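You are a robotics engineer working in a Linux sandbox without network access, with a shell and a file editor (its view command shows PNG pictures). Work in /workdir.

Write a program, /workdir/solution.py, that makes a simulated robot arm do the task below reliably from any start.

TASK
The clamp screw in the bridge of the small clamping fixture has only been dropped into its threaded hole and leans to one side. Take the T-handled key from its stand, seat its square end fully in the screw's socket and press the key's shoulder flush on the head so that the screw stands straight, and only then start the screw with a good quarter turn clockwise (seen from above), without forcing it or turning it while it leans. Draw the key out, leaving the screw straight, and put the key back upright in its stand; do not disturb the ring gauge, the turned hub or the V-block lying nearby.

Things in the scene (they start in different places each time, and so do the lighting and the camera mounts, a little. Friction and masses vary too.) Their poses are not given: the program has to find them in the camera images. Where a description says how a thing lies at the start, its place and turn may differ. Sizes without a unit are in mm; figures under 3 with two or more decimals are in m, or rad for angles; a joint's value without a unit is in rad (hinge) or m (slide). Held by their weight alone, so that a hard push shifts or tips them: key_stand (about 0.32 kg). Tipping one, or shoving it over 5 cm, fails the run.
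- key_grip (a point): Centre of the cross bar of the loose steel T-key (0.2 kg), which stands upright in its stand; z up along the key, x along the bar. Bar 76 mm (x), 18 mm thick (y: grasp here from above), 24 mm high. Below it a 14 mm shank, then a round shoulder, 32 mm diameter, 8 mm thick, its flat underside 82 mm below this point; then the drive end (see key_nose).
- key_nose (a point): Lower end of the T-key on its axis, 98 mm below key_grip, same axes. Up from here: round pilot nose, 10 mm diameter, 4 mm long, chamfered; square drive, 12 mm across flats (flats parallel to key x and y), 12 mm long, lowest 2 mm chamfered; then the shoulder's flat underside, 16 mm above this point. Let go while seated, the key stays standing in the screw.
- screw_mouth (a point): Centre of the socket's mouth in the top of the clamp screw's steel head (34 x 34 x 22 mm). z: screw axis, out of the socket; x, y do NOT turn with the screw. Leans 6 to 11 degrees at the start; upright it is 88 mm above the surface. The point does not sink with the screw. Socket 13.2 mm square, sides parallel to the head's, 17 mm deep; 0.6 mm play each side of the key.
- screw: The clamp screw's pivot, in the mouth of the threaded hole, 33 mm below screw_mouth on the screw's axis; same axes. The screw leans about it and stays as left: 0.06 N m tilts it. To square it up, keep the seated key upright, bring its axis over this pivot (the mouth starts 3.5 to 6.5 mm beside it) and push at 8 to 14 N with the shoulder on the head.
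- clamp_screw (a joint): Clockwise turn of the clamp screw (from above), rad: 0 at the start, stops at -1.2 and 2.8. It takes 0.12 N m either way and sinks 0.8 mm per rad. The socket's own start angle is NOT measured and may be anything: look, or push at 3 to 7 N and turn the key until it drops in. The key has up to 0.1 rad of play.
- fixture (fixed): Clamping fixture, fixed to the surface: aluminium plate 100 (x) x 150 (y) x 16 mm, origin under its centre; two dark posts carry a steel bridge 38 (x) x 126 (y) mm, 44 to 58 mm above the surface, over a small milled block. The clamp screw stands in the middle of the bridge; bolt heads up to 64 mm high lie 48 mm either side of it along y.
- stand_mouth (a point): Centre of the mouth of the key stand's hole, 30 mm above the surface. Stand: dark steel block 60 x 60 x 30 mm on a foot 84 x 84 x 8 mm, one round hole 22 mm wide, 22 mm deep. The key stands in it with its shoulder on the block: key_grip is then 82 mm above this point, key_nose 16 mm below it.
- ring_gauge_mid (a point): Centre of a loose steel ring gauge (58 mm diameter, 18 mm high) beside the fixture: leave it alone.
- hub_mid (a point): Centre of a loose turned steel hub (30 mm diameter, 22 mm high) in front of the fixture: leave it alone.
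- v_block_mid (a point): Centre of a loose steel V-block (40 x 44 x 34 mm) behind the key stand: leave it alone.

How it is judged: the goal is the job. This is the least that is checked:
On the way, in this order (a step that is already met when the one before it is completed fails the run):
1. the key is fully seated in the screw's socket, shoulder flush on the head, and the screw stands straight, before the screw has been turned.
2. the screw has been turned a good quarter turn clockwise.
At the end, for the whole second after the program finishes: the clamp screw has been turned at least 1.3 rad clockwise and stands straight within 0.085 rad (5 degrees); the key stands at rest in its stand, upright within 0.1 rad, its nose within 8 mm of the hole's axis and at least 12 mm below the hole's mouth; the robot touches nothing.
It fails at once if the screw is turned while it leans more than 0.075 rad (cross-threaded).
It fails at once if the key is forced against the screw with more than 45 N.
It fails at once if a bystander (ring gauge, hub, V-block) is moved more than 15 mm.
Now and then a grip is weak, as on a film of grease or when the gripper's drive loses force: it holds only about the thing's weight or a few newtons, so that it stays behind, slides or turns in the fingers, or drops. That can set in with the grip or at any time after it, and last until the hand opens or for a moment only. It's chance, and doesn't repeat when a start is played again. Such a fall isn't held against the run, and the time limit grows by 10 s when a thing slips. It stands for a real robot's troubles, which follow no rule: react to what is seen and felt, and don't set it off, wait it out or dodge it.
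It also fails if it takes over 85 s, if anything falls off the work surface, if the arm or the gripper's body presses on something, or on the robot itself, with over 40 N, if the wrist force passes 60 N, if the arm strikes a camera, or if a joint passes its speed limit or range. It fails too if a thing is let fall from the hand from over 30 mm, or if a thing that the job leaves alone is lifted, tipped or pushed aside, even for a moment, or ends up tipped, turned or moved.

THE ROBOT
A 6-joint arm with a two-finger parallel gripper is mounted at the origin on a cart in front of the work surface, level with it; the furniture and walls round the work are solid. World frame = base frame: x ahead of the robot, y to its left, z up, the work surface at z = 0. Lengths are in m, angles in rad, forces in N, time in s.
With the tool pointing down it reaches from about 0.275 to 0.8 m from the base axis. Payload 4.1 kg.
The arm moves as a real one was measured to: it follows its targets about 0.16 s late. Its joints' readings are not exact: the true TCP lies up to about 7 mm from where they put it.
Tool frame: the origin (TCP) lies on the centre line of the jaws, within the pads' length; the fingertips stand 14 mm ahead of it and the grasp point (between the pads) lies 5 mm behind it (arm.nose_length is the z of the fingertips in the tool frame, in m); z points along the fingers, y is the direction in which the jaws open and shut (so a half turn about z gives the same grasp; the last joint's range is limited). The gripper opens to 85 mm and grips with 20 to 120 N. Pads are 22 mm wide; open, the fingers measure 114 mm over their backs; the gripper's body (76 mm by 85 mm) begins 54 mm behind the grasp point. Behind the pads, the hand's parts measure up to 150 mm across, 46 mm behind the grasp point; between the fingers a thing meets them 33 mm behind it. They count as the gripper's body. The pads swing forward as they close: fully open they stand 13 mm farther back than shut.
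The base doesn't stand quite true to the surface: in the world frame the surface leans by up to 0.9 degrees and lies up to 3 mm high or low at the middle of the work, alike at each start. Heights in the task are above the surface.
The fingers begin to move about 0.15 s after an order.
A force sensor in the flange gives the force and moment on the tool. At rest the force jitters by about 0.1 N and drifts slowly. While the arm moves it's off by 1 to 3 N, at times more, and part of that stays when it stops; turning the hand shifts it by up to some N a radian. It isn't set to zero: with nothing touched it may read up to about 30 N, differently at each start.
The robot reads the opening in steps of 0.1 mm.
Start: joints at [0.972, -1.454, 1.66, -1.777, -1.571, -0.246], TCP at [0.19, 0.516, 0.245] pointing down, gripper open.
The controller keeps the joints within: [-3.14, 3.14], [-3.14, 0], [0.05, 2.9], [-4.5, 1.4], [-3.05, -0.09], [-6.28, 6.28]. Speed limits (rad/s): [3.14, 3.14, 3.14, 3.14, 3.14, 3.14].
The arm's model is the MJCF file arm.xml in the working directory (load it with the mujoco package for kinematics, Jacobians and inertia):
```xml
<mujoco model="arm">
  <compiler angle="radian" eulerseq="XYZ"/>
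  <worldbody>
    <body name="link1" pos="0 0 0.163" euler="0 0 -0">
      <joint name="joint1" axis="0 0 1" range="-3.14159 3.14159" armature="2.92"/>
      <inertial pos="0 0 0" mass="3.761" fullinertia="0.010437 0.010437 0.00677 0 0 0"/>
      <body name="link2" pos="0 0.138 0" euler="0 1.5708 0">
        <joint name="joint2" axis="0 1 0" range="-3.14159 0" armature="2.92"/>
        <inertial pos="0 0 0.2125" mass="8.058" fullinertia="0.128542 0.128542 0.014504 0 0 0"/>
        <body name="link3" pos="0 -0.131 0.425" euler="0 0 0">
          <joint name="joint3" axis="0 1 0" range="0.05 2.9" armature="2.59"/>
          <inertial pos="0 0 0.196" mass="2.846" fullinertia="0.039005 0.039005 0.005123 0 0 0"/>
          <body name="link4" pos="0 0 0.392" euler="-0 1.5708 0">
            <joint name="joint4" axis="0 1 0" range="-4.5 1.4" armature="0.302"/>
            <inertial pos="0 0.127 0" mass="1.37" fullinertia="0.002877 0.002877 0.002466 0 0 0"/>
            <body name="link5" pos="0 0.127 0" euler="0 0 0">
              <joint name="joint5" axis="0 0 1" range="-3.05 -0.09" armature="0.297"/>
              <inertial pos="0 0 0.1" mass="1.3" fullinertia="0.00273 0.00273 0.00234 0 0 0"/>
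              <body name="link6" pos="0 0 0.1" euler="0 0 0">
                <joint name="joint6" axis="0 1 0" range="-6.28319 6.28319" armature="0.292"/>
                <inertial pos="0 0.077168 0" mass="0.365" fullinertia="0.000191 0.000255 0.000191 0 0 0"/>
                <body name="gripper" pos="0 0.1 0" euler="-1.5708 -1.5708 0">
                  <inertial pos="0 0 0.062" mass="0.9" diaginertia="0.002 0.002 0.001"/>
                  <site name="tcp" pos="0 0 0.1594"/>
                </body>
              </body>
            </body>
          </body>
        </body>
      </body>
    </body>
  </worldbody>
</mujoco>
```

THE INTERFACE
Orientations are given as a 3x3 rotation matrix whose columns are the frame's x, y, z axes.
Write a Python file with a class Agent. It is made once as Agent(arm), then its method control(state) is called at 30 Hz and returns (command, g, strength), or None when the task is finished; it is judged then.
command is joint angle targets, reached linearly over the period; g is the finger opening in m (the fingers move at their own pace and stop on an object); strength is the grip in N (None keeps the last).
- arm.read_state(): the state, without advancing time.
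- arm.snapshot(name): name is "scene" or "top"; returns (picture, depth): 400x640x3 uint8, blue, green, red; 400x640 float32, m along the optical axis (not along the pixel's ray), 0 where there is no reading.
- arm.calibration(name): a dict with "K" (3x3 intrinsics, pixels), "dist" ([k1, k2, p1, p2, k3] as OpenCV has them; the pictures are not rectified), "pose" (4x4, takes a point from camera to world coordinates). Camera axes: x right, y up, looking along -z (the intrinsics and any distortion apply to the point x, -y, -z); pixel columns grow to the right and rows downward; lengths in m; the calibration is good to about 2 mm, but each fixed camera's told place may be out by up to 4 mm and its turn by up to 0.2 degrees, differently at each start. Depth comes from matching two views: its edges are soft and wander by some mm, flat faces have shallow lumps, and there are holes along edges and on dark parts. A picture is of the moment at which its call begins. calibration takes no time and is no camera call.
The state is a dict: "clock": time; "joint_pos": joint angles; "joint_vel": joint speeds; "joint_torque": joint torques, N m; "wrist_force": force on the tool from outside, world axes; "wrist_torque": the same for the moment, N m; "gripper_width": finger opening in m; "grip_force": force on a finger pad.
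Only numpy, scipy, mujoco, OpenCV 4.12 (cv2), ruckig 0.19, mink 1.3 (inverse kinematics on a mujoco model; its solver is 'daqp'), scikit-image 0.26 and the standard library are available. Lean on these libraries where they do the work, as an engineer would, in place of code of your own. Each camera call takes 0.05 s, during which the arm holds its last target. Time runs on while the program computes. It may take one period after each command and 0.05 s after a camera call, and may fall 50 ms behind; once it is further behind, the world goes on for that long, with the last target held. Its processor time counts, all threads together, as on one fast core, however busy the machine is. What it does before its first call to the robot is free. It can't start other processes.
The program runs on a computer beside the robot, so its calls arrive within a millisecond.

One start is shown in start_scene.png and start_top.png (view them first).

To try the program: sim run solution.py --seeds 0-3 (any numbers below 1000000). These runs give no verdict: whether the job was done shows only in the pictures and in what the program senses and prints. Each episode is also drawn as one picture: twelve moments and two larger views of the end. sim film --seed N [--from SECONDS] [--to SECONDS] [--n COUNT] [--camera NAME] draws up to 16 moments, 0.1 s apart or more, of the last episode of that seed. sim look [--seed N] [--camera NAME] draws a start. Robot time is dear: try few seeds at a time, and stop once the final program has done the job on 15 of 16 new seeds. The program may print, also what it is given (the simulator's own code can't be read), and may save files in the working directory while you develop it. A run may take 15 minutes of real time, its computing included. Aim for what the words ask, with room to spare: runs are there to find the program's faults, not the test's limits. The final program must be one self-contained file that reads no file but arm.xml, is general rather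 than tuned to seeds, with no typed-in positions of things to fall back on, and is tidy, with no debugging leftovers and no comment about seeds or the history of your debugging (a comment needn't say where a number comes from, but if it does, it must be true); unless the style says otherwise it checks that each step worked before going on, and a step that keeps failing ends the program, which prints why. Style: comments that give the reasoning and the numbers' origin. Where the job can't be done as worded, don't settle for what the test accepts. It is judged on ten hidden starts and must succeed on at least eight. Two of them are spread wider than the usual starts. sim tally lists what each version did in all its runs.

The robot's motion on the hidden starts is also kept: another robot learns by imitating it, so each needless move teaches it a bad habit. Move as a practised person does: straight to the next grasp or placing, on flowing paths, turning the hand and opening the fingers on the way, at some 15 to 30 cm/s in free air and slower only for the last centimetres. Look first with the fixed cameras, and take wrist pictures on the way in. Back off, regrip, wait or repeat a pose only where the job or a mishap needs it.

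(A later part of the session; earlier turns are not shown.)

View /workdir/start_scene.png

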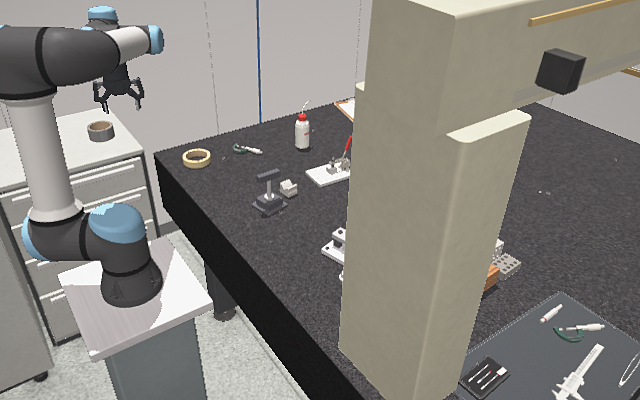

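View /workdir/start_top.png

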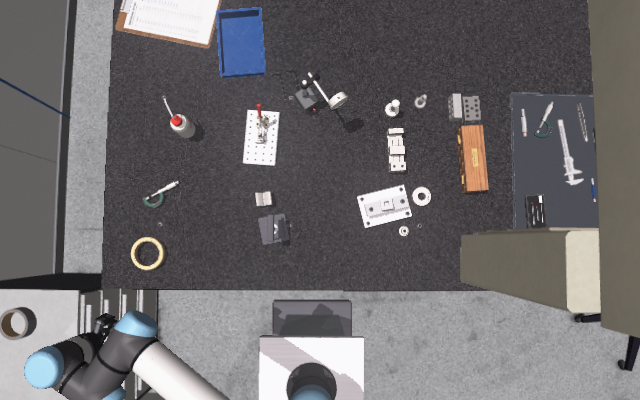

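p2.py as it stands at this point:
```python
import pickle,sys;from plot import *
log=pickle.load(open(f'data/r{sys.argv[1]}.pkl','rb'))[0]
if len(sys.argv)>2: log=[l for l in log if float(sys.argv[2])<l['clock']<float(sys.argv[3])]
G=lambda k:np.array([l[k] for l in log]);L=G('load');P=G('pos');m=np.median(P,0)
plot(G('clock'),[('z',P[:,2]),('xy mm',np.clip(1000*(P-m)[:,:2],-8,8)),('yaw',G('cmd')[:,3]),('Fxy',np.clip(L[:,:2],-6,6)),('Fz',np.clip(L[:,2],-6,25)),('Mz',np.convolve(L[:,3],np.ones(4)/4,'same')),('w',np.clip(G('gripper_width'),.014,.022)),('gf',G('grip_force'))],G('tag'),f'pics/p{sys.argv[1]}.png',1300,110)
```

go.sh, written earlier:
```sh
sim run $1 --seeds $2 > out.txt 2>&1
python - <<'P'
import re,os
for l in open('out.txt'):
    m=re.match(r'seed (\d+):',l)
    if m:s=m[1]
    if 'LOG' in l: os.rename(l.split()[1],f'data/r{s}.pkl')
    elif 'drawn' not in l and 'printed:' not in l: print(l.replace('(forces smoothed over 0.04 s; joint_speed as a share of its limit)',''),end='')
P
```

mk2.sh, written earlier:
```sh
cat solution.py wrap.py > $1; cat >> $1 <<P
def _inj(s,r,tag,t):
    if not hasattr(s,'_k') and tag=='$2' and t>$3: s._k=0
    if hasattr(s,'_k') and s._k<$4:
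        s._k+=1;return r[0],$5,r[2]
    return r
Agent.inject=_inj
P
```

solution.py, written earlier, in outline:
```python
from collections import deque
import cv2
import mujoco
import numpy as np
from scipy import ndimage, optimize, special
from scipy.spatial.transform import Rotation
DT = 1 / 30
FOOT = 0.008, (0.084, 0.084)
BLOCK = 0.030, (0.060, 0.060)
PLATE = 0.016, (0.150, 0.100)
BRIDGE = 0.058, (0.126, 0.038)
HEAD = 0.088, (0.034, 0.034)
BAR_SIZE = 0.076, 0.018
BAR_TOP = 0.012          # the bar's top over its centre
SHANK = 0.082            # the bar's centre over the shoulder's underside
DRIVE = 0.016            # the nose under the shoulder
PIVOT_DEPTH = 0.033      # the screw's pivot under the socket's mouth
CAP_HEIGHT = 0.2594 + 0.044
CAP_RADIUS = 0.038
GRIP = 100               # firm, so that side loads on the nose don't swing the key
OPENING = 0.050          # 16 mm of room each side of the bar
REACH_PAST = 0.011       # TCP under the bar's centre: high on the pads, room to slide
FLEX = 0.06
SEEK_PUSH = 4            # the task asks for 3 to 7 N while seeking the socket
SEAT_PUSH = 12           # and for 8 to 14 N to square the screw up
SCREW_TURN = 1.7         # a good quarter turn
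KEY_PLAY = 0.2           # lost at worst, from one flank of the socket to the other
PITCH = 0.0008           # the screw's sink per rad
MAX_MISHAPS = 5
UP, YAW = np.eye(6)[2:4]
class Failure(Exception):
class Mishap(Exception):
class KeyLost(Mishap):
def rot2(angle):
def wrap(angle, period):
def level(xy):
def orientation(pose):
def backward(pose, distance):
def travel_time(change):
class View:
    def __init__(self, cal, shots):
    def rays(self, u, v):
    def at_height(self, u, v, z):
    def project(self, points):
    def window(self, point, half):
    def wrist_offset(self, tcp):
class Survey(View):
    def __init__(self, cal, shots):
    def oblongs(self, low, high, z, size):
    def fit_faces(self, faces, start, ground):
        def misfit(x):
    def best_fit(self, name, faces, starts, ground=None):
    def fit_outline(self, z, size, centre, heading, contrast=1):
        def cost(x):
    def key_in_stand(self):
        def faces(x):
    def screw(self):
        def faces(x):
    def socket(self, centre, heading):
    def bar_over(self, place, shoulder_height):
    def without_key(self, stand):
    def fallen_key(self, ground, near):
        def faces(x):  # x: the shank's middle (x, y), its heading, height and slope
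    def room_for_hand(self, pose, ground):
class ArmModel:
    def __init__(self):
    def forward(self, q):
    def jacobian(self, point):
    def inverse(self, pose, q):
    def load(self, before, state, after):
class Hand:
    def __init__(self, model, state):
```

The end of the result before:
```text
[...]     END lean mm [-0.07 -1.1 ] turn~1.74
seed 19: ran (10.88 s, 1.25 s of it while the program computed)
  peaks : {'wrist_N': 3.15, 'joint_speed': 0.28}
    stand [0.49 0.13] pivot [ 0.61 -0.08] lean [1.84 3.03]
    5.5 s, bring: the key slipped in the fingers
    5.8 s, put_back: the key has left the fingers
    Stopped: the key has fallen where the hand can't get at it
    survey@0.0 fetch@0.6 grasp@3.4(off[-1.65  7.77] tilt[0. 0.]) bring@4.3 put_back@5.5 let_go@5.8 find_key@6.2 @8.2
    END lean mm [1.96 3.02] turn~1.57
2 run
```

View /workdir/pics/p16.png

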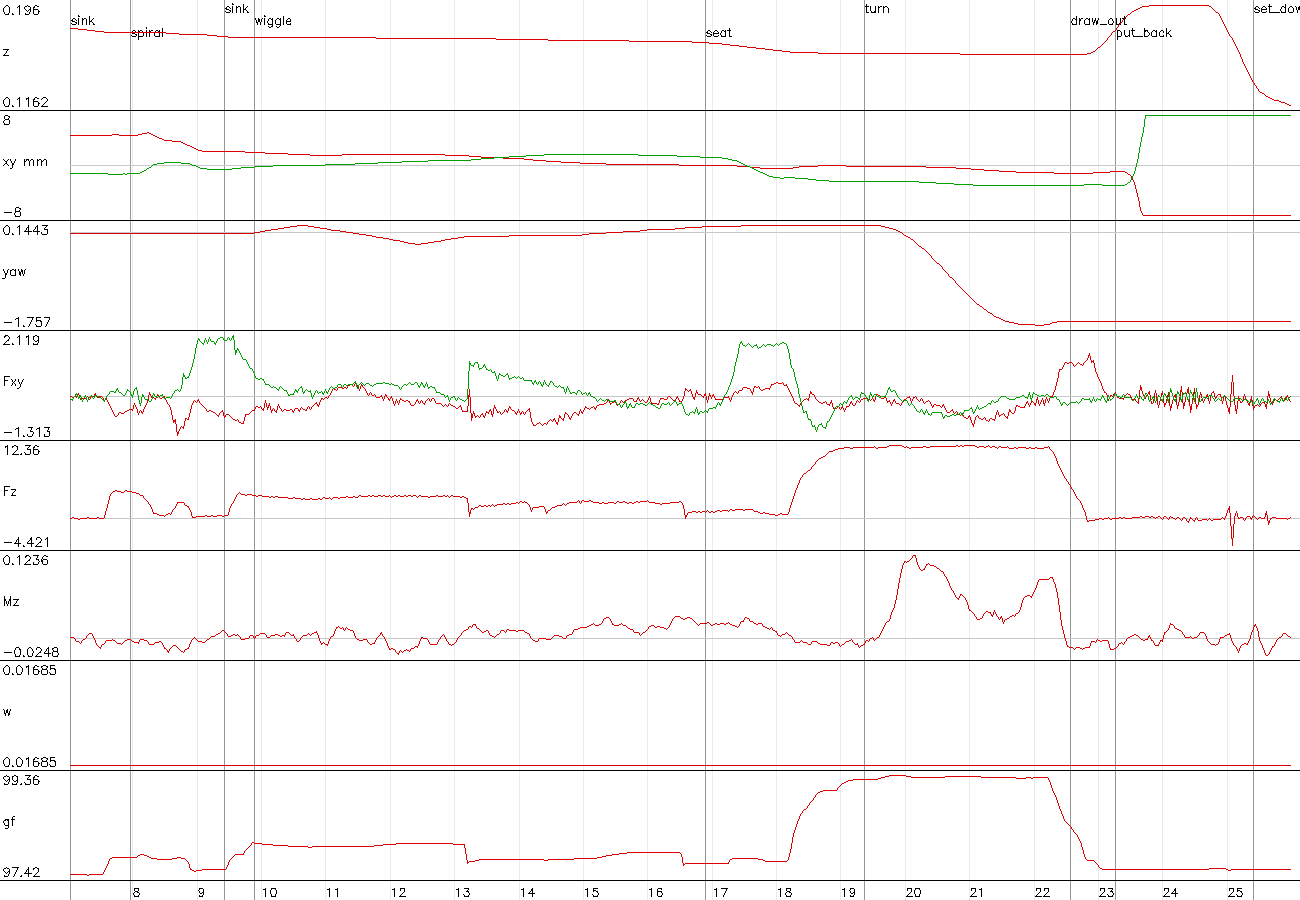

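```bash
cd /workdir; python p2.py 18 7 52; cat > v9.py <<'E'
from solution import *
import pickle,sys
np.set_printoptions(precision=3,suppress=True)
M=ArmModel();T=[]
for sd in sys.argv[1:]:
    log,sh=pickle.load(open(f'data/r{sd}.pkl','rb'));gs=[]
    for s in sh:
        if s[0]!='top':continue
        if gs and s[1]['clock']-gs[-1][-1][1]['clock']<.2: gs[-1].append(s)
        else: gs.append([s])
    S0=Survey(gs[0][0][2],[s[3] for s in gs[0]]);stand,_=S0.key_in_stand();G=S0.without_key(stand)
    for g in gs[1:]:
        im=g[0][3][0]
        if len(g)==1:
            V=View(g[0][2],[g[0][3]]);tcp=M.forward(g[0][1]['joint_pos'])[0];u,v=V.window(tcp+[0,0,CAP_HEIGHT],30);o=V.wrist_offset(tcp)
            if o is not None: continue
            b,gr,r=V.colour[v,u].transpose(2,0,1);t=(np.minimum(b,gr)-r)/(gr+20);print(V.colour[v,u][30,::5],t[30,::5])
            T.append(cv2.resize(np.vstack([im[v,u],cv2.cvtColor(np.clip(t*800+50,0,255).astype(np.uint8),8)]),(400,400),interpolation=0))
        else:
            S=Survey(g[0][2],[s[3] for s in g]);big=cv2.resize(np.clip(im*1.4,0,255).astype(np.uint8),None,fx=4,fy=4,interpolation=cv2.INTER_CUBIC)
            if S.bar_over(stand,.03) is not None: continue
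            try:
                bar,way=S.fallen_key(G,stand-[0,.15]);print(sd,g[0][1]['clock'],bar,way)
                p=(S.project([bar,bar+.098*way]).T*4+1.5).astype(int);cv2.line(big,tuple(p[0]),tuple(p[1]),(0,0,255));c=p.mean(0).astype(int)
                T.append(big[c[1]-200:c[1]+200,c[0]-200:c[0]+200])
            except Failure as e: print(e);T.append(cv2.resize(im[100:350,150:400],(400,400)))
while len(T)%4:T.append(T[0]*0)
cv2.imwrite('pics/a.png',np.vstack([np.hstack(T[i:i+4]) for i in range(0,len(T),4)]))
E
python v9.py 18 19; sim film --seed 18 --from 13 --to 21 --n 12
```

View /workdir/pics/a.png

View /workdir/pics/p18.png

```text
[[ 62.  64.  68.]
 [ 51.  51.  56.]
 [141. 130. 113.]
 [236. 224. 184.]
 [238. 226. 189.]
 [238. 225. 188.]
 [238. 227. 189.]
 [238. 226. 190.]
 [220. 201. 161.]
 [104.  95.  76.]
 [ 41.  41.  43.]
 [ 38.  39.  40.]
 [ 93.  99. 104.]] [-0.071 -0.07   0.113  0.164  0.15   0.151  0.154  0.146  0.181  0.165
 -0.033 -0.034 -0.092]
18 7.8333 [0.505 0.103 0.009] [0.158 0.983 0.09 ]
18 22.3333 [0.603 0.192 0.009] [-0.85   0.519  0.09 ]
18 36.625 [0.465 0.169 0.009] [0.37  0.925 0.09 ]
[[ 63.  64.  68.]
 [ 74.  74.  79.]
 [137. 126. 105.]
 [237. 224. 186.]
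 [237. 225. 188.]
 [238. 226. 190.]
 [238. 227. 189.]
 [239. 227. 192.]
 [219. 200. 161.]
 [ 99.  90.  72.]
 [ 40.  40.  43.]
 [ 37.  38.  40.]
 [ 97. 102. 109.]] [-0.06  -0.053  0.144  0.156  0.151  0.146  0.154  0.142  0.177  0.164
 -0.05  -0.052 -0.098]
[[ 56.  57.  59.]
 [ 68.  68.  73.]
 [157. 144. 116.]
 [236. 224. 184.]
 [237. 225. 187.]
 [238. 226. 188.]
 [237. 226. 189.]
 [238. 227. 189.]
 [224. 209. 169.]
 [103.  94.  76.]
 [ 39.  39.  41.]
 [ 38.  38.  40.]
 [ 89.  93.  99.]] [-0.039 -0.057  0.171  0.164  0.155  0.154  0.15   0.154  0.175  0.158
 -0.034 -0.034 -0.088]
the top camera doesn't show the fallen key
19 8.2167 [ 0.532 -0.068  0.009] [-0.125  0.988  0.09 ]
19 9.0417 [ 0.533 -0.067  0.009] [-0.15   0.985  0.09 ]
picture: /workdir/pics/part_0_18.png
```

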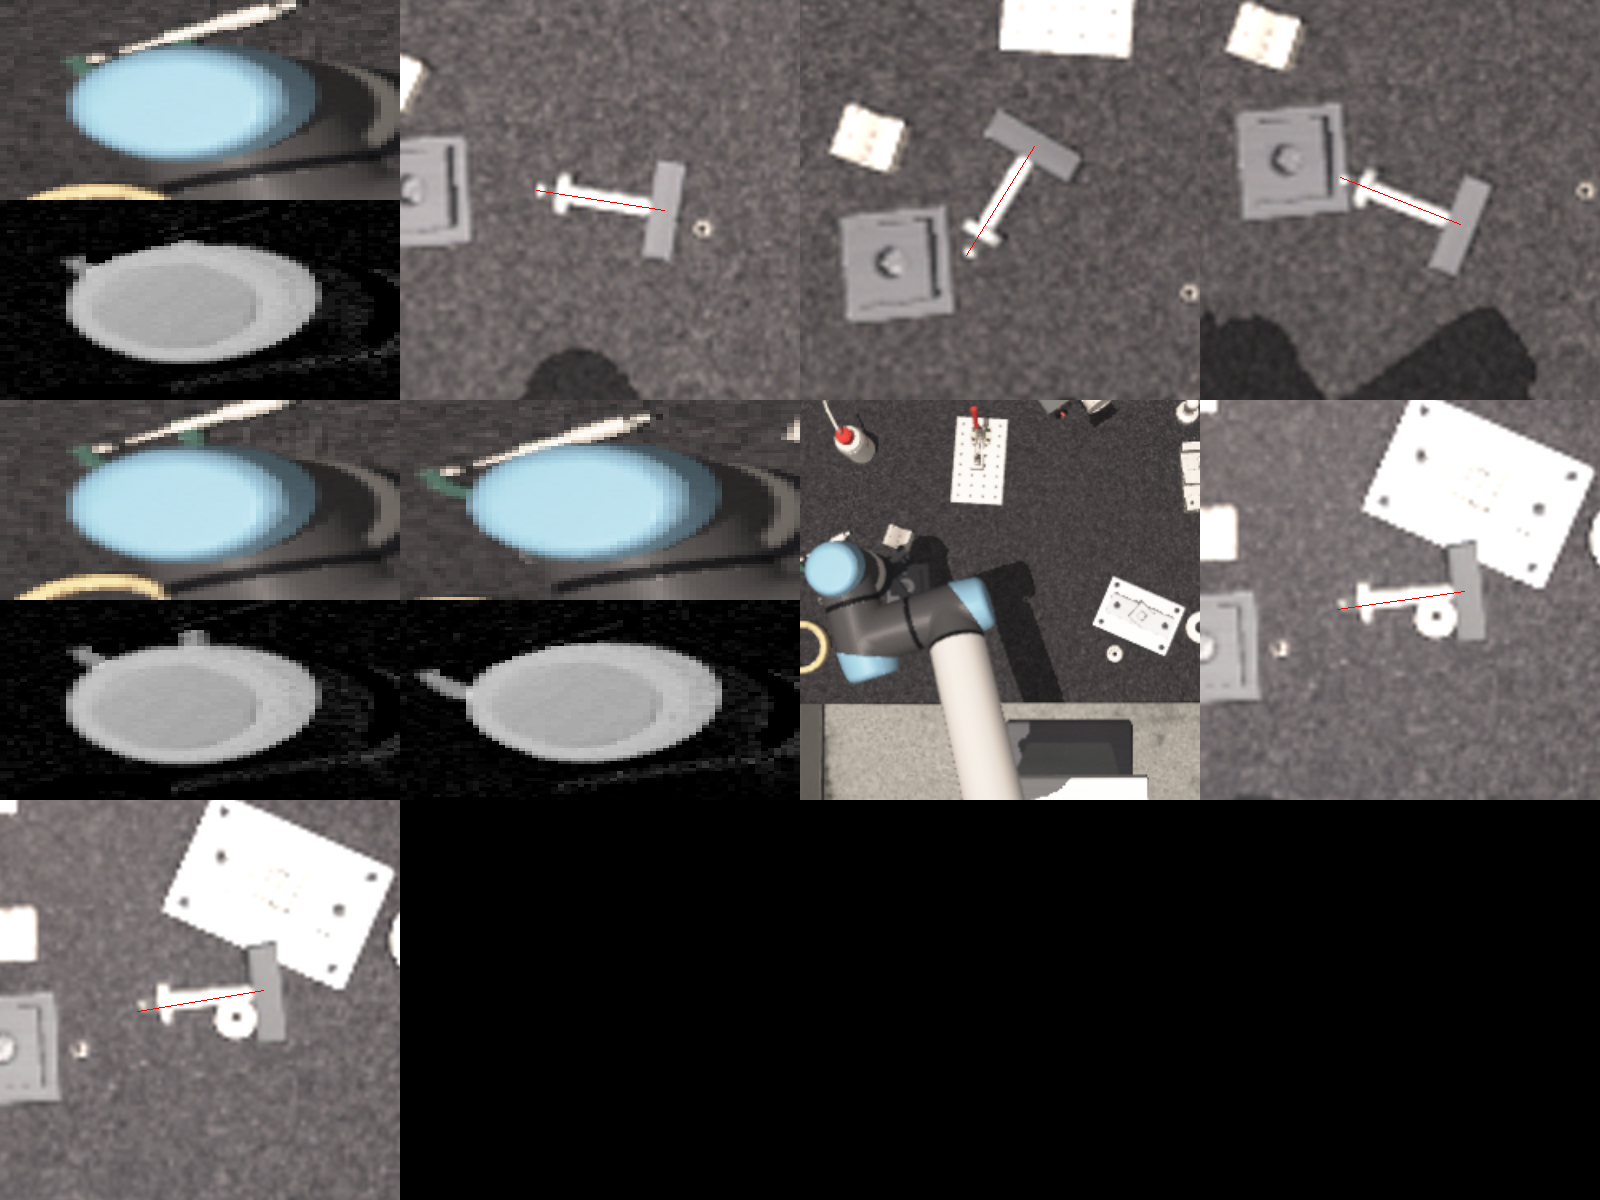

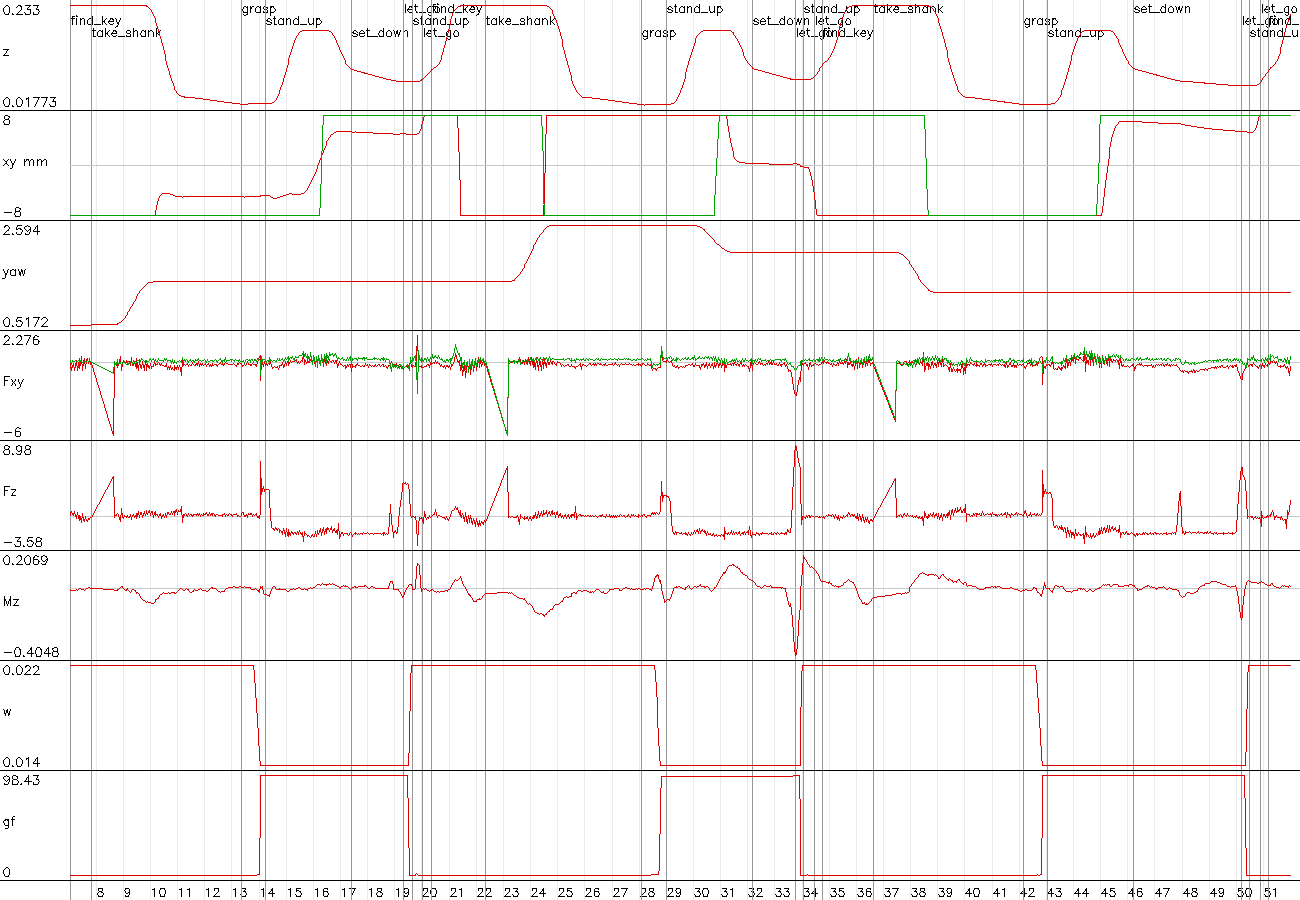

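```bash
cd /workdir; cat ed.py - > ed1.py <<'E'
R('''        labels, count = ndimage.label(ndimage.binary_opening(tint > 0.08))
''','''        # Green things, and anything narrower than the cap's rounding, are left out.
        bluish = ndimage.binary_fill_holes((tint > 0.08) & (blue > 0.95 * green))
        labels, count = ndimage.label(ndimage.binary_opening(bluish, disk(6)))
''')
R("import Rotation\n","import Rotation\nfrom skimage.morphology import disk\n")
R("anything narrower than the cap's rounding","anything much narrower than the cap")
R("        self.tare = np.zeros(4)\n        self.flange_bias","        self.tare = np.array([0, 0, -KEY_WEIGHT, 0])\n        self.joint_moment = 0.0\n        self.flange_bias")
R("PIVOT_DEPTH = 0.033 ","KEY_WEIGHT = 2.0         # until it has been weighed in the hand\nPIVOT_DEPTH = 0.033 ")
R('''so the last joint's torque serves only to track its bias.
''','''so the last joint's torque is used to track its bias. That
            # holds while the hand turns slowly; in a quick turn use joint_moment.
            self.joint_moment = load[3]
''')
R("moments.append(hand.load[3])","moments.append(hand.joint_moment)")
B("    def set_down","    def leave",'''    def set_down(self, gap, gap_is_sure=True):
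        """Feel the key down into the stand; gap() is the shoulder's height over it.

        A key that rests high, or at a height that can't be trusted, may have its
        nose on the block. Slid about, it then drops into the hole; if it meets the
        hole's wall without dropping, it was in already.
        """
        hand, resting = self.hand, 0
        for _ in periods(10):
            resting = resting + 1 if hand.load[2] > SEEK_PUSH / 2 else 0
            if gap() < -0.010 or (resting > 3 and gap_is_sure and gap() < DRIVE / 2):
                return
            if resting > 12:
                landed = hand.pos.copy()
                yield from self.spiral(
                    lambda: hand.pos[2] < landed[2] - 0.004 or hand.side_load > 2.5, 0.006, 0.02)
                if hand.pos[2] > landed[2] - 0.001:
                    hand.stroke(level(landed[:2] - hand.goal[:2]), 0.5)
                    yield from wait(0.5)
                    return
                resting, gap_is_sure = 0, True
            hand.yield_sideways()
            hand.press(SEEK_PUSH, 0.016 if gap() > 0.006 else 0.005)
            yield
        raise Mishap("the key doesn't go down into its stand")

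''')
R("hand.pos[2] - home[2])","hand.pos[2] - home[2], gap_is_sure=False)")
B("        step, mishaps = self.survey, 0","                self.hand.brake()",'''        step, tries = self.survey, Counter()
        while step:
            tries[step] += 1
            if tries[step] > MAX_TRIES:
                raise Failure(f"the step '{step.__name__}' has been tried {MAX_TRIES} times")
            try:
                step = yield from step()
            except Mishap as mishap:
                print(f"{self.hand.state['clock']:.1f} s, {step.__name__}: {mishap}")
''')
R("MAX_MISHAPS = 5","MAX_TRIES = 5            # of any one step")
R("import deque","import Counter, deque")
open('solution.py','w').write(s)
E
cp solution.py old.py; python ed1.py; cat > v10.py <<'E'
import solution as N, old as O, pickle,glob,numpy as np,time
np.set_printoptions(precision=2,suppress=True)
M=N.ArmModel();D=[]
for f in glob.glob('data/r*.pkl'):
    sh=pickle.load(open(f,'rb'))[1]
    for s in sh[4:6]:
        tcp=M.forward(s[1]['joint_pos'])[0];t=time.process_time();a=N.View(s[2],[s[3]]).wrist_offset(tcp);t=time.process_time()-t;b=O.View(s[2],[s[3]]).wrist_offset(tcp)
        if a is None or b is None: print(f,a,b)
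        else: D.append((a-b)*1e3)
print(np.mean(D,0),np.std(D,0),t)
E
OMP_NUM_THREADS=1 python v10.py
bash mk2.sh t4.py bring 1.0 8 .022; bash go.sh t4.py 18; bash mk2.sh t4.py put_back 0.7 8 .022; bash go.sh t4.py 20;  bash mk2.sh t4.py seat 0.05 6 .020; bash go.sh t4.py 21; bash mk2.sh t4.py turn 1.2 5 .0185; bash go.sh t4.py 22; bash mk2.sh t4.py draw_out 0.2 20 .0185; bash go.sh t4.py 23;  bash mk2.sh t4.py bring 1.3 2 .0181; bash go.sh t4.py 24; bash mk2.sh t4.py sink 0.5 40 .0183; bash go.sh t4.py 25
```

```text
data/r18.pkl [-0.    0.01] None
[-0.04 -0.04] [0.09 0.13] 0.0026184799999999786
seed 18: stopped at 57.03 s: the force at the wrist passed 60 N (57.03 s, 1.46 s of it while the program computed)
  peaks : {'wrist_N': 100.75, 'joint_speed': 1.1}
    stand [0.52 0.29] pivot [ 0.46 -0.14] lean [-1.27  4.57]
    5.2 s, bring: the key slipped in the fingers
    5.6 s, put_back: the key has left the fingers
    34.3 s, stand_up: the key's nose doesn't find the hole
1 run
seed 20: ran (22.44 s, 1.23 s of it while the program computed)
  peaks : {'wrist_N': 10.79, 'joint_speed': 0.41}
    stand [0.52 0.17] pivot [ 0.46 -0.15] lean [0.97 3.56]
    17.2 s, put_back: the key slipped in the fingers
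    17.6 s, put_back: the key has left the fingers
    Stopped: the key has fallen where the hand can't get at it
    survey@0.0 fetch@0.6 grasp@3.4(off[-3.49 -1.02] tilt[0. 0.]) bring@4.3 sink@7.2 seat@9.4(d8.1 e[-0.01  0.71] y-0.00) turn@12.4(d17.3 e[-0.76  0.95]) draw_out@15.7 put_back@16.4 let_go@17.6 find_key@17.9 @19.8
    END lean mm [-0.31 -0.44] turn~1.73
1 run
seed 21: ran (27.07 s, 0.64 s of it while the program computed)
  peaks : {'wrist_N': 10.81, 'joint_speed': 0.42}
    stand [0.46 0.15] pivot [ 0.55 -0.05] lean [2.93 3.13]
    9.2 s, seat: the key slipped in the fingers
    survey@0.0 fetch@0.6 grasp@3.3(off[0.25 6.85] tilt[0. 0.]) bring@4.2 sink@6.8 seat@9.0(d8.0 e[-1.63 -0.46] y-0.00) let_go@9.2 find_key@9.5 fetch@11.6 grasp@13.9(off[1.21 7.35] tilt[-0.06  0.03]) seat@14.8(d16.2 e[-0.09  3.34] y0.03) turn@16.0(d16.1 e[-0.36 -0.3 ]) draw_out@19.2 put_back@19.9 set_down@21.8 let_go@24.1 leave@24.4(-0.3) @25.3
    END lean mm [ 0.61 -0.88] turn~1.72
1 run
seed 22: ran (28.82 s, 0.58 s of it while the program computed)
  peaks : {'wrist_N': 11.52, 'joint_speed': 0.41}
    stand [0.51 0.3 ] pivot [ 0.46 -0.15] lean [-1.41  3.66]
    12.8 s, turn: the key slipped in the fingers
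    21.4 s, put_back: the key slipped in the fingers
    survey@0.0 fetch@0.6 grasp@3.0(off[-3.44  1.82] tilt[0. 0.]) bring@4.0 sink@7.3 seat@9.3(d8.2 e[0.05 0.02] y0.00) turn@11.4(d16.2 e[-0.31  0.09]) let_go@12.8 regrip@13.1 grasp@13.4(off[-0.53  3.66] tilt[0. 0.]) seat@14.3(d15.8 e[ 0.4  -3.33] y0.51) turn@15.3(d16.0 e[-1.09  0.55]) draw_out@18.0 put_back@18.8 set_down@21.3 put_back@21.4 set_down@22.2 let_go@24.6 find_key@24.9 @26.8
    END lean mm [-0.14 -0.13] turn~2.13
1 run
seed 23: ran (25.21 s, 1.14 s of it while the program computed)
  peaks : {'wrist_N': 11.97, 'joint_speed': 0.64}
    stand [0.57 0.3 ] pivot [ 0.47 -0.14] lean [-2.41  4.39]
    15.9 s, draw_out: the key slipped in the fingers
    Stopped: the key has fallen where the hand can't get at it
    survey@0.0 fetch@0.6 grasp@3.2(off[-1.95  1.41] tilt[0. 0.]) bring@4.1 sink@7.5 seat@9.6(d8.2 e[-0.35  0.56] y0.00) turn@12.3(d16.6 e[-0.95  0.56]) draw_out@15.5 put_back@16.5 set_down@19.0 let_go@20.2 find_key@20.5 @22.7
    END lean mm [2.57 5.21] turn~1.71
1 run
seed 24: ran (34.41 s, 0.56 s of it while the program computed)
  peaks : {'wrist_N': 11.12, 'joint_speed': 0.69}
    stand [0.43 0.14] pivot [ 0.45 -0.08] lean [2.09 3.62]
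    5.6 s, bring: the key slipped in the fingers
    11.7 s, bring: the key slipped in the fingers
    survey@0.0 fetch@0.6 grasp@3.2(off[-4.58  7.24] tilt[0. 0.]) bring@4.1 put_back@5.6 set_down@7.3 let_go@9.3 regrip@9.7 grasp@9.9(off[-4.46  7.11] tilt[0. 0.]) bring@10.8 put_back@11.7 set_down@12.6 let_go@14.5 regrip@14.8 grasp@15.1(off[-4.46  7.11] tilt[0. 0.]) bring@16.0 sink@18.6 seat@20.6(d8.1 e[-0.08  0.03] y-0.00) turn@23.7(d15.7 e[-0.79 -1.41]) draw_out@26.9 put_back@27.6 set_down@29.4 let_go@31.4 leave@31.8(0.1) @32.6
    END lean mm [-0.38 -1.62] turn~1.76
1 run
seed 25: ran (51.27 s, 1.53 s of it while the program computed)
  peaks : {'wrist_N': 11.46, 'joint_speed': 0.66}
    stand [0.37 0.2 ] pivot [ 0.44 -0.21] lean [2.08 2.76]
    7.8 s, insert: the key slipped in the fingers
    9.2 s, put_back: the key has left the fingers
    survey@0.0 fetch@0.6 grasp@3.0(off[-4.49 -0.35] tilt[0. 0.]) bring@3.9 sink@7.1 draw_out@7.8 put_back@8.2 let_go@9.2 find_key@9.5 take_shank@11.1 grasp@16.5(off[-0.64  5.07] tilt[-0.02  0.7 ]) stand_up@17.4 set_down@20.6 spiral@22.4(d98.6 e[-77.7  411.44] y0.75) set_down@23.6 let_go@25.0 stand_up@25.3 let_go@25.7 find_key@26.0 fetch@27.6 grasp@30.2(off[-4.41 -0.27] tilt[0. 0.]) bring@31.1 sink@34.4 seat@37.0(d8.0 e[1.64 1.36] y0.00) turn@39.9(d16.1 e[2.   1.07]) draw_out@43.0 put_back@43.8 set_down@46.2 let_go@48.3 leave@48.6(0.2) @49.4
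    END lean mm [ 0.42 -0.65] turn~1.70
1 run
```

```bash
cd /workdir; python v9.py 20 23 25; python p2.py 23 15 21; python p2.py 25 7 10; python p2.py 24 18 28.5; python - <<'E'
import cv2,numpy as np,pickle
np.set_printoptions(precision=1,suppress=True,linewidth=220)
for i,a,b in((23,15.8,17.5),(25,7.7,9.3),(24,5.5,6),(24,8.9,9.4),(24,11.6,12.2),(24,14.2,14.6),(22,21.3,22),(22,24.3,24.7)):
    L=[l for l in pickle.load(open(f'data/r{i}.pkl','rb'))[0] if a<l['clock']<b];print(i,a)
    print('w',np.array([l['gripper_width'] for l in L])*1e3);print('f',np.array([l['grip_force'] for l in L]).astype(int));print('Fz',np.array([l['load'][2] for l in L]));print('z',np.array([l['pos'][2] for l in L])*1e3)
E
sim film --seed 18 --from 17 --to 57 --n 16
```

View /workdir/pics/a.png

View /workdir/pics/p24.png

```text
20 19.8167 [0.497 0.039 0.   ] [0.354 0.703 0.617]
20 20.6667 [0.495 0.035 0.   ] [0.367 0.724 0.584]
23 22.675 [0.573 0.368 0.001] [0.128 0.763 0.633]
23 23.4083 [0.573 0.367 0.002] [0.126 0.777 0.617]
25 11.0833 [ 0.507 -0.037  0.009] [-0.996 -0.026  0.09 ]
the top camera doesn't show the fallen key
23 15.8
w [16.8 17.9 18.4 18.5 18.5 18.5 18.5 18.5 18.5 18.5 18.5 18.5 18.5 18.5 18.5 18.5 18.5 18.5 18.5 18.5 18.5 17.3 15.3 15.3 15.3 15.3 15.3 15.3 15.3 17.1 17.6 17.6 17.6 17.6 14.8 14.8 14.8 14.8 14.8 14.8 14.8 14.8 14.8
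 14.8 14.8 14.8 14.8 14.8 14.8 14.8 14.8]
f [ 97  13   0   0   0   0   0   0   0   0   0   0   0   0   0   0   0   0   0   0   0  22  99  99  99  99  99  98  96  35  14  14  13  12 102 101 101 101 100 100 100 100 100 100 100 100 100 100 100 100 100]
Fz [-0.3 -0.3 -0.1  2.   1.6  2.   1.9  1.6  1.7  1.7  1.6  1.6  1.7  1.8  1.7  1.9  1.7  1.6  1.7  1.7  1.6  1.5  0.2 -0.4 -0.2 -0.1 -0.3 -0.1 -0.1 -0.2 -0.2  0.2  0.4  0.8  0.8  0.7  0.2  2.9  3.8 -0.6 -0.2 -0.1 -0.2
 -0.2 -0.3 -0.9  0.7 -0.4 -0.2 -0.2 -0.2]
z [158.1 158.9 160.  161.2 162.4 163.4 164.1 164.7 165.2 165.7 166.2 166.8 167.5 168.3 169.3 170.4 171.6 172.9 174.4 175.9 177.5 179.1 180.7 182.3 183.9 185.4 186.9 188.4 189.6 190.8 191.9 192.8 193.5 194.2 194.6 195.
 195.3 195.7 195.6 195.6 195.6 195.6 195.6 195.6 195.6 195.6 195.7 195.7 195.7 195.7 195.7]
25 7.7
w [16.8 16.8 16.8 17.9 18.3 18.3 18.3 18.3 18.3 18.3 18.3 18.3 18.3 18.3 18.3 18.3 18.3 18.3 18.3 18.3 18.3 18.3 18.3 18.3 18.3 18.3 18.3 18.3 18.3 18.3 18.3 18.3 18.3 18.3 18.3 18.3 18.3 18.3 18.3 18.3 18.3 18.3 18.3
 16.8 12.4  7.5  2.5  0.2]
f [97 97 97 18  1  1  2  2  2  2  2  2  2  1  0  0  0  0  0  0  0  0  0  0  0  0  0  0  0  0  0  0  0  0  0  0  0  0  0  0  0  0  0  0  0  0  0  0]
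Fz [ 0.1 -0.1  0.1 -0.   0.1  1.5  1.4  0.3  0.1 -0.   0.1  0.1 -0.1 -0.1  0.3  0.2  0.1 -0.  -0.1  0.2  0.2  0.3  0.1  0.6  1.6  0.5  1.9  1.7  1.7  1.5  0.8  1.1  1.2  1.4  1.9  1.8  1.4  2.   1.8  1.5  2.   1.7  1.5
  1.7  1.6  1.3  1.7  1.2]
z [174.2 174.  173.8 173.6 173.4 173.2 173.  172.9 172.9 172.9 173.  173.1 173.4 173.8 174.3 174.9 175.6 176.4 177.3 178.3 179.4 180.5 181.7 182.9 184.2 185.4 186.7 187.8 189.  190.  190.9 191.8 192.6 193.3 193.9 194.4
 194.7 195.  195.2 195.3 195.4 195.5 195.6 195.6 195.6 195.6 195.7 195.7]
24 5.5
w [16.8 16.8 16.8 17.8 18.1 17.3 16.6 16.6 16.6 16.6 16.6 16.6 16.6 16.6]
f [97 97 97 24  0 51 98 98 98 98 98 99 99 99]
Fz [ 0.6 -0.3  1.4  0.6  0.7  1.3 -1.6  1.   0.7  1.   1.9 -0.3  0.8  0.8]
z [187.6 187.6 187.6 187.6 187.6 187.7 187.6 187.6 187.6 187.6 187.6 187.6 187.6 187.6]
24 8.9
w [16.6 16.6 16.6 16.6 16.6 16.6 16.6 16.6 16.6 16.6 16.6 16.6 16.6 16.6 16.6]
f [ 99  99  99  99  99  99  99  99  99 100 100 100 100 100 100]
Fz [ 0.6  0.7  0.6  0.6  0.5  0.7  0.6  0.5  0.8  1.1  5.8  7.5 10.1 10.9  9.6]
z [107.1 107.  106.8 106.6 106.4 106.3 106.1 105.9 105.8 105.7 105.6 105.6 105.6 105.6 105.6]
24 11.6
w [16.8 16.8 16.8 17.6 17.8 17.9 17.9 16.4 16.4 16.4 16.4 16.4 16.4 16.4 16.4 16.4 16.4 16.4]
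f [ 97  97  97  41  16  11  10 102 102 102 102 102 102 102 102 102 102 102]
Fz [ 0.2  0.7  0.6  0.1  0.7  0.4  1.1  0.8  0.8  0.5  0.6  0.6  0.5  0.5 -0.4  0.4  1.3  0.5]
z [154.  158.4 162.7 166.7 170.5 173.8 176.7 179.1 181.  182.3 183.1 183.3 182.8 181.9 180.3 178.4 176.1 173.5]
24 14.2
w [16.4 16.4 16.4 16.4 16.4 16.4 16.4 16.4 16.4 16.4 16.4 16.4]
f [102 102 102 102 102 103 103 103 103 103 103 103]
Fz [0.6 0.6 0.7 0.5 0.9 3.7 6.4 8.7 9.7 9.2 7.3 5.6]
z [108.1 107.9 107.8 107.6 107.5 107.4 107.3 107.3 107.3 107.4 107.4 107.4]
22 21.3
w [18.  16.7 16.7 16.7 16.7 16.7 16.7 16.7 16.7 16.7 16.7 16.7 16.7 16.7 16.7 16.7 16.7 16.7 16.7 16.7 16.7]
f [ 87 103 103 103 103 103 103 103 103 103 103 103 103 103 103 103 103 103 103 103 103]
Fz [-0.2  0.4 -0.6 -0.3 -0.3 -0.2 -0.2 -0.2 -0.1 -0.2 -0.1 -0.3 -0.1 -0.3 -0.  -0.2 -0.1 -0.2 -0.2 -0.1 -0.1]
z [135.7 133.1 130.9 129.  127.6 126.6 125.9 125.4 125.1 124.9 124.8 124.8 124.7 124.7 124.7 124.6 124.6 124.6 124.6 124.6 124.6]
22 24.3
w [16.7 16.7 16.7 16.7 16.7 16.7 16.7 16.7 16.7 16.7 16.7 16.7]
f [103 103 103 103 103 103 103 103 103 103 103 103]
Fz [-0.1 -0.2 -0.2 -0.1 -0.2 -0.3  0.  -0.2 -0.2 -0.2 -0.2 -0. ]
z [114.9 114.7 114.5 114.4 114.2 114.  113.9 113.7 113.5 113.4 113.2 113.1]
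picture: /workdir/pics/part_1_18.png
```

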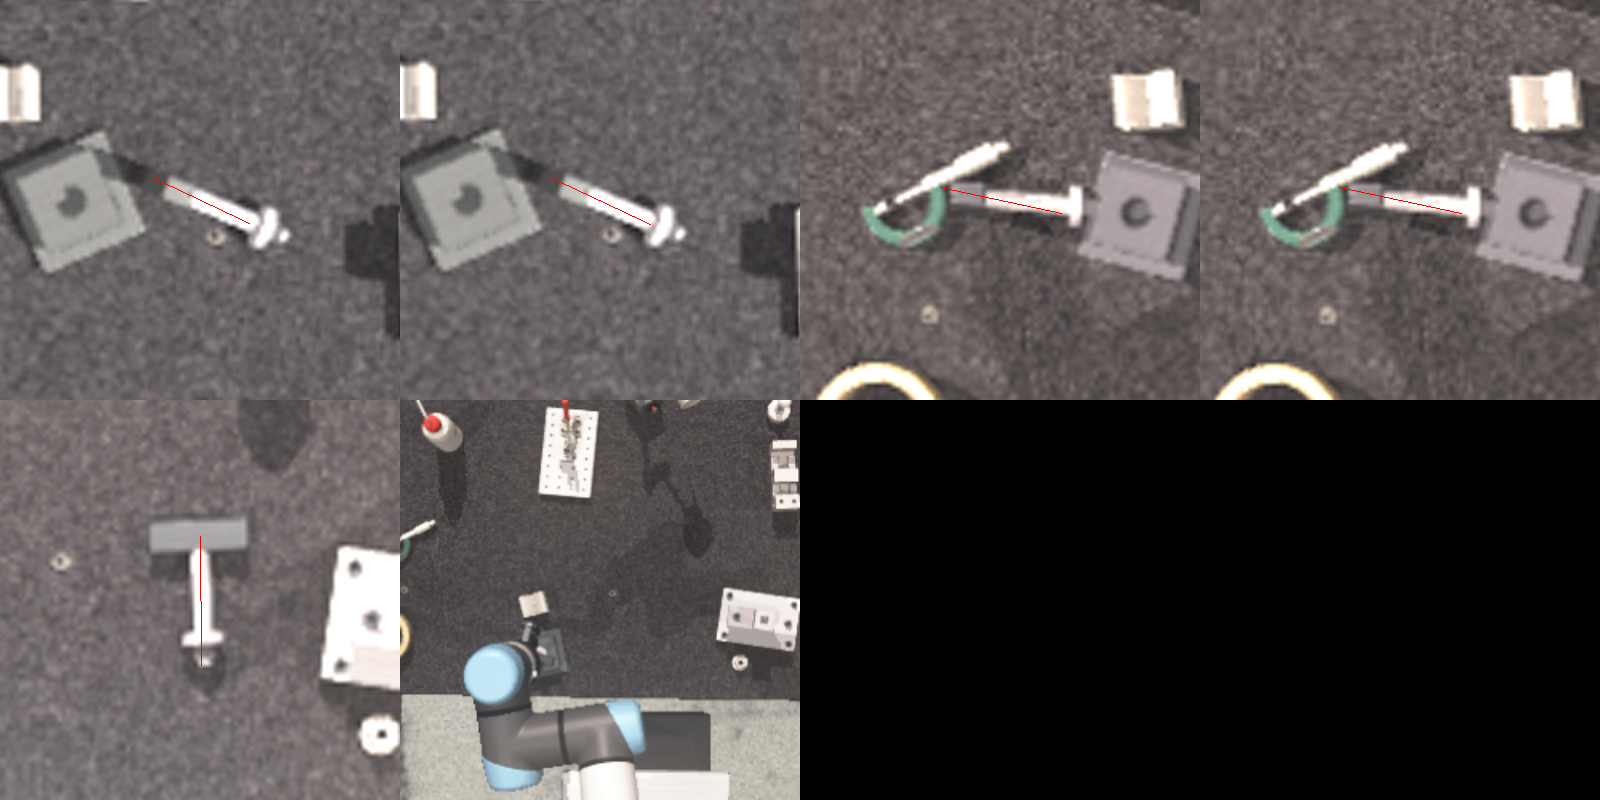

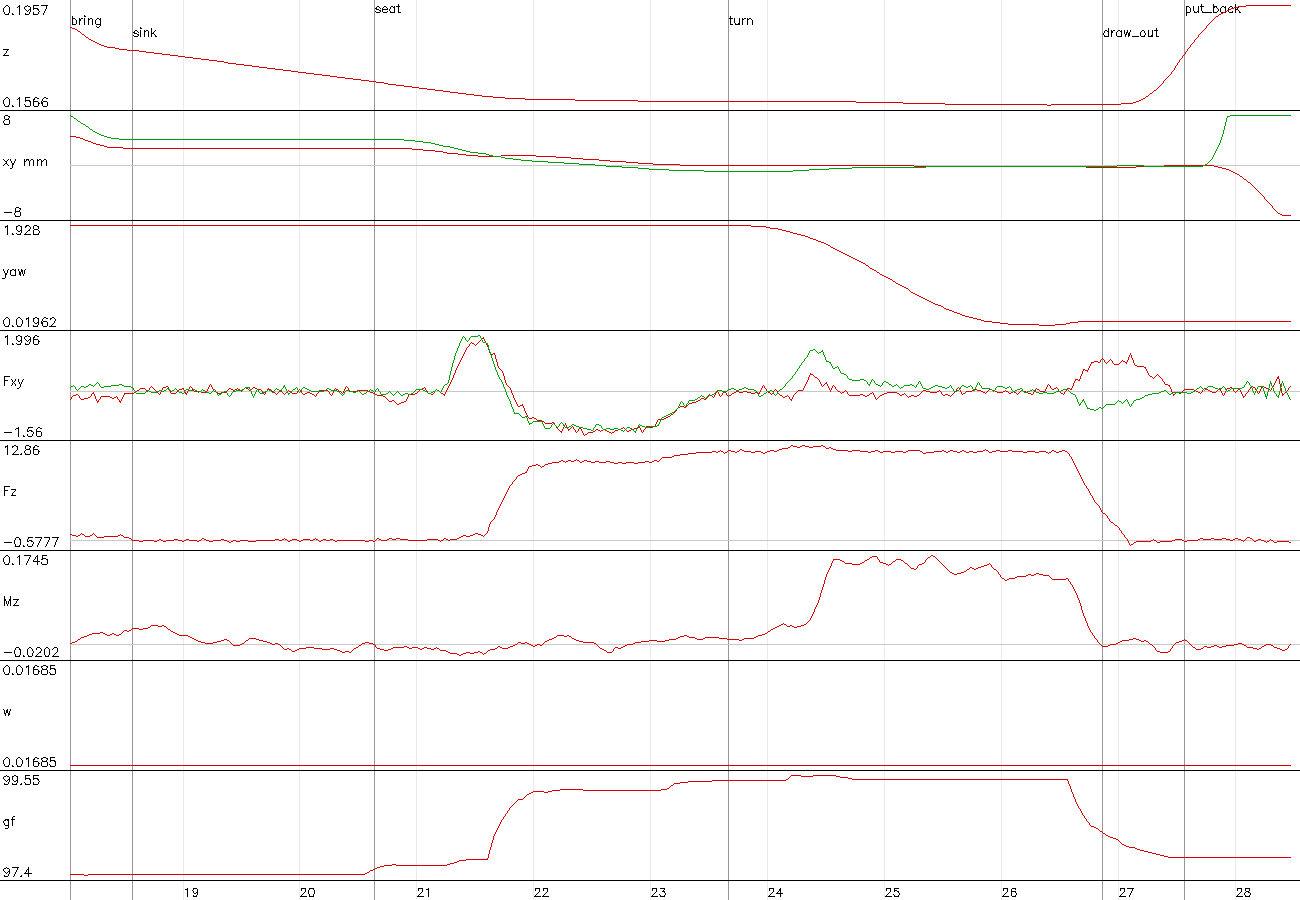

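View /workdir/pics/part_1_18.png

```bash
cd /workdir; python p2.py 22 11 26
```

View /workdir/pics/p22.png

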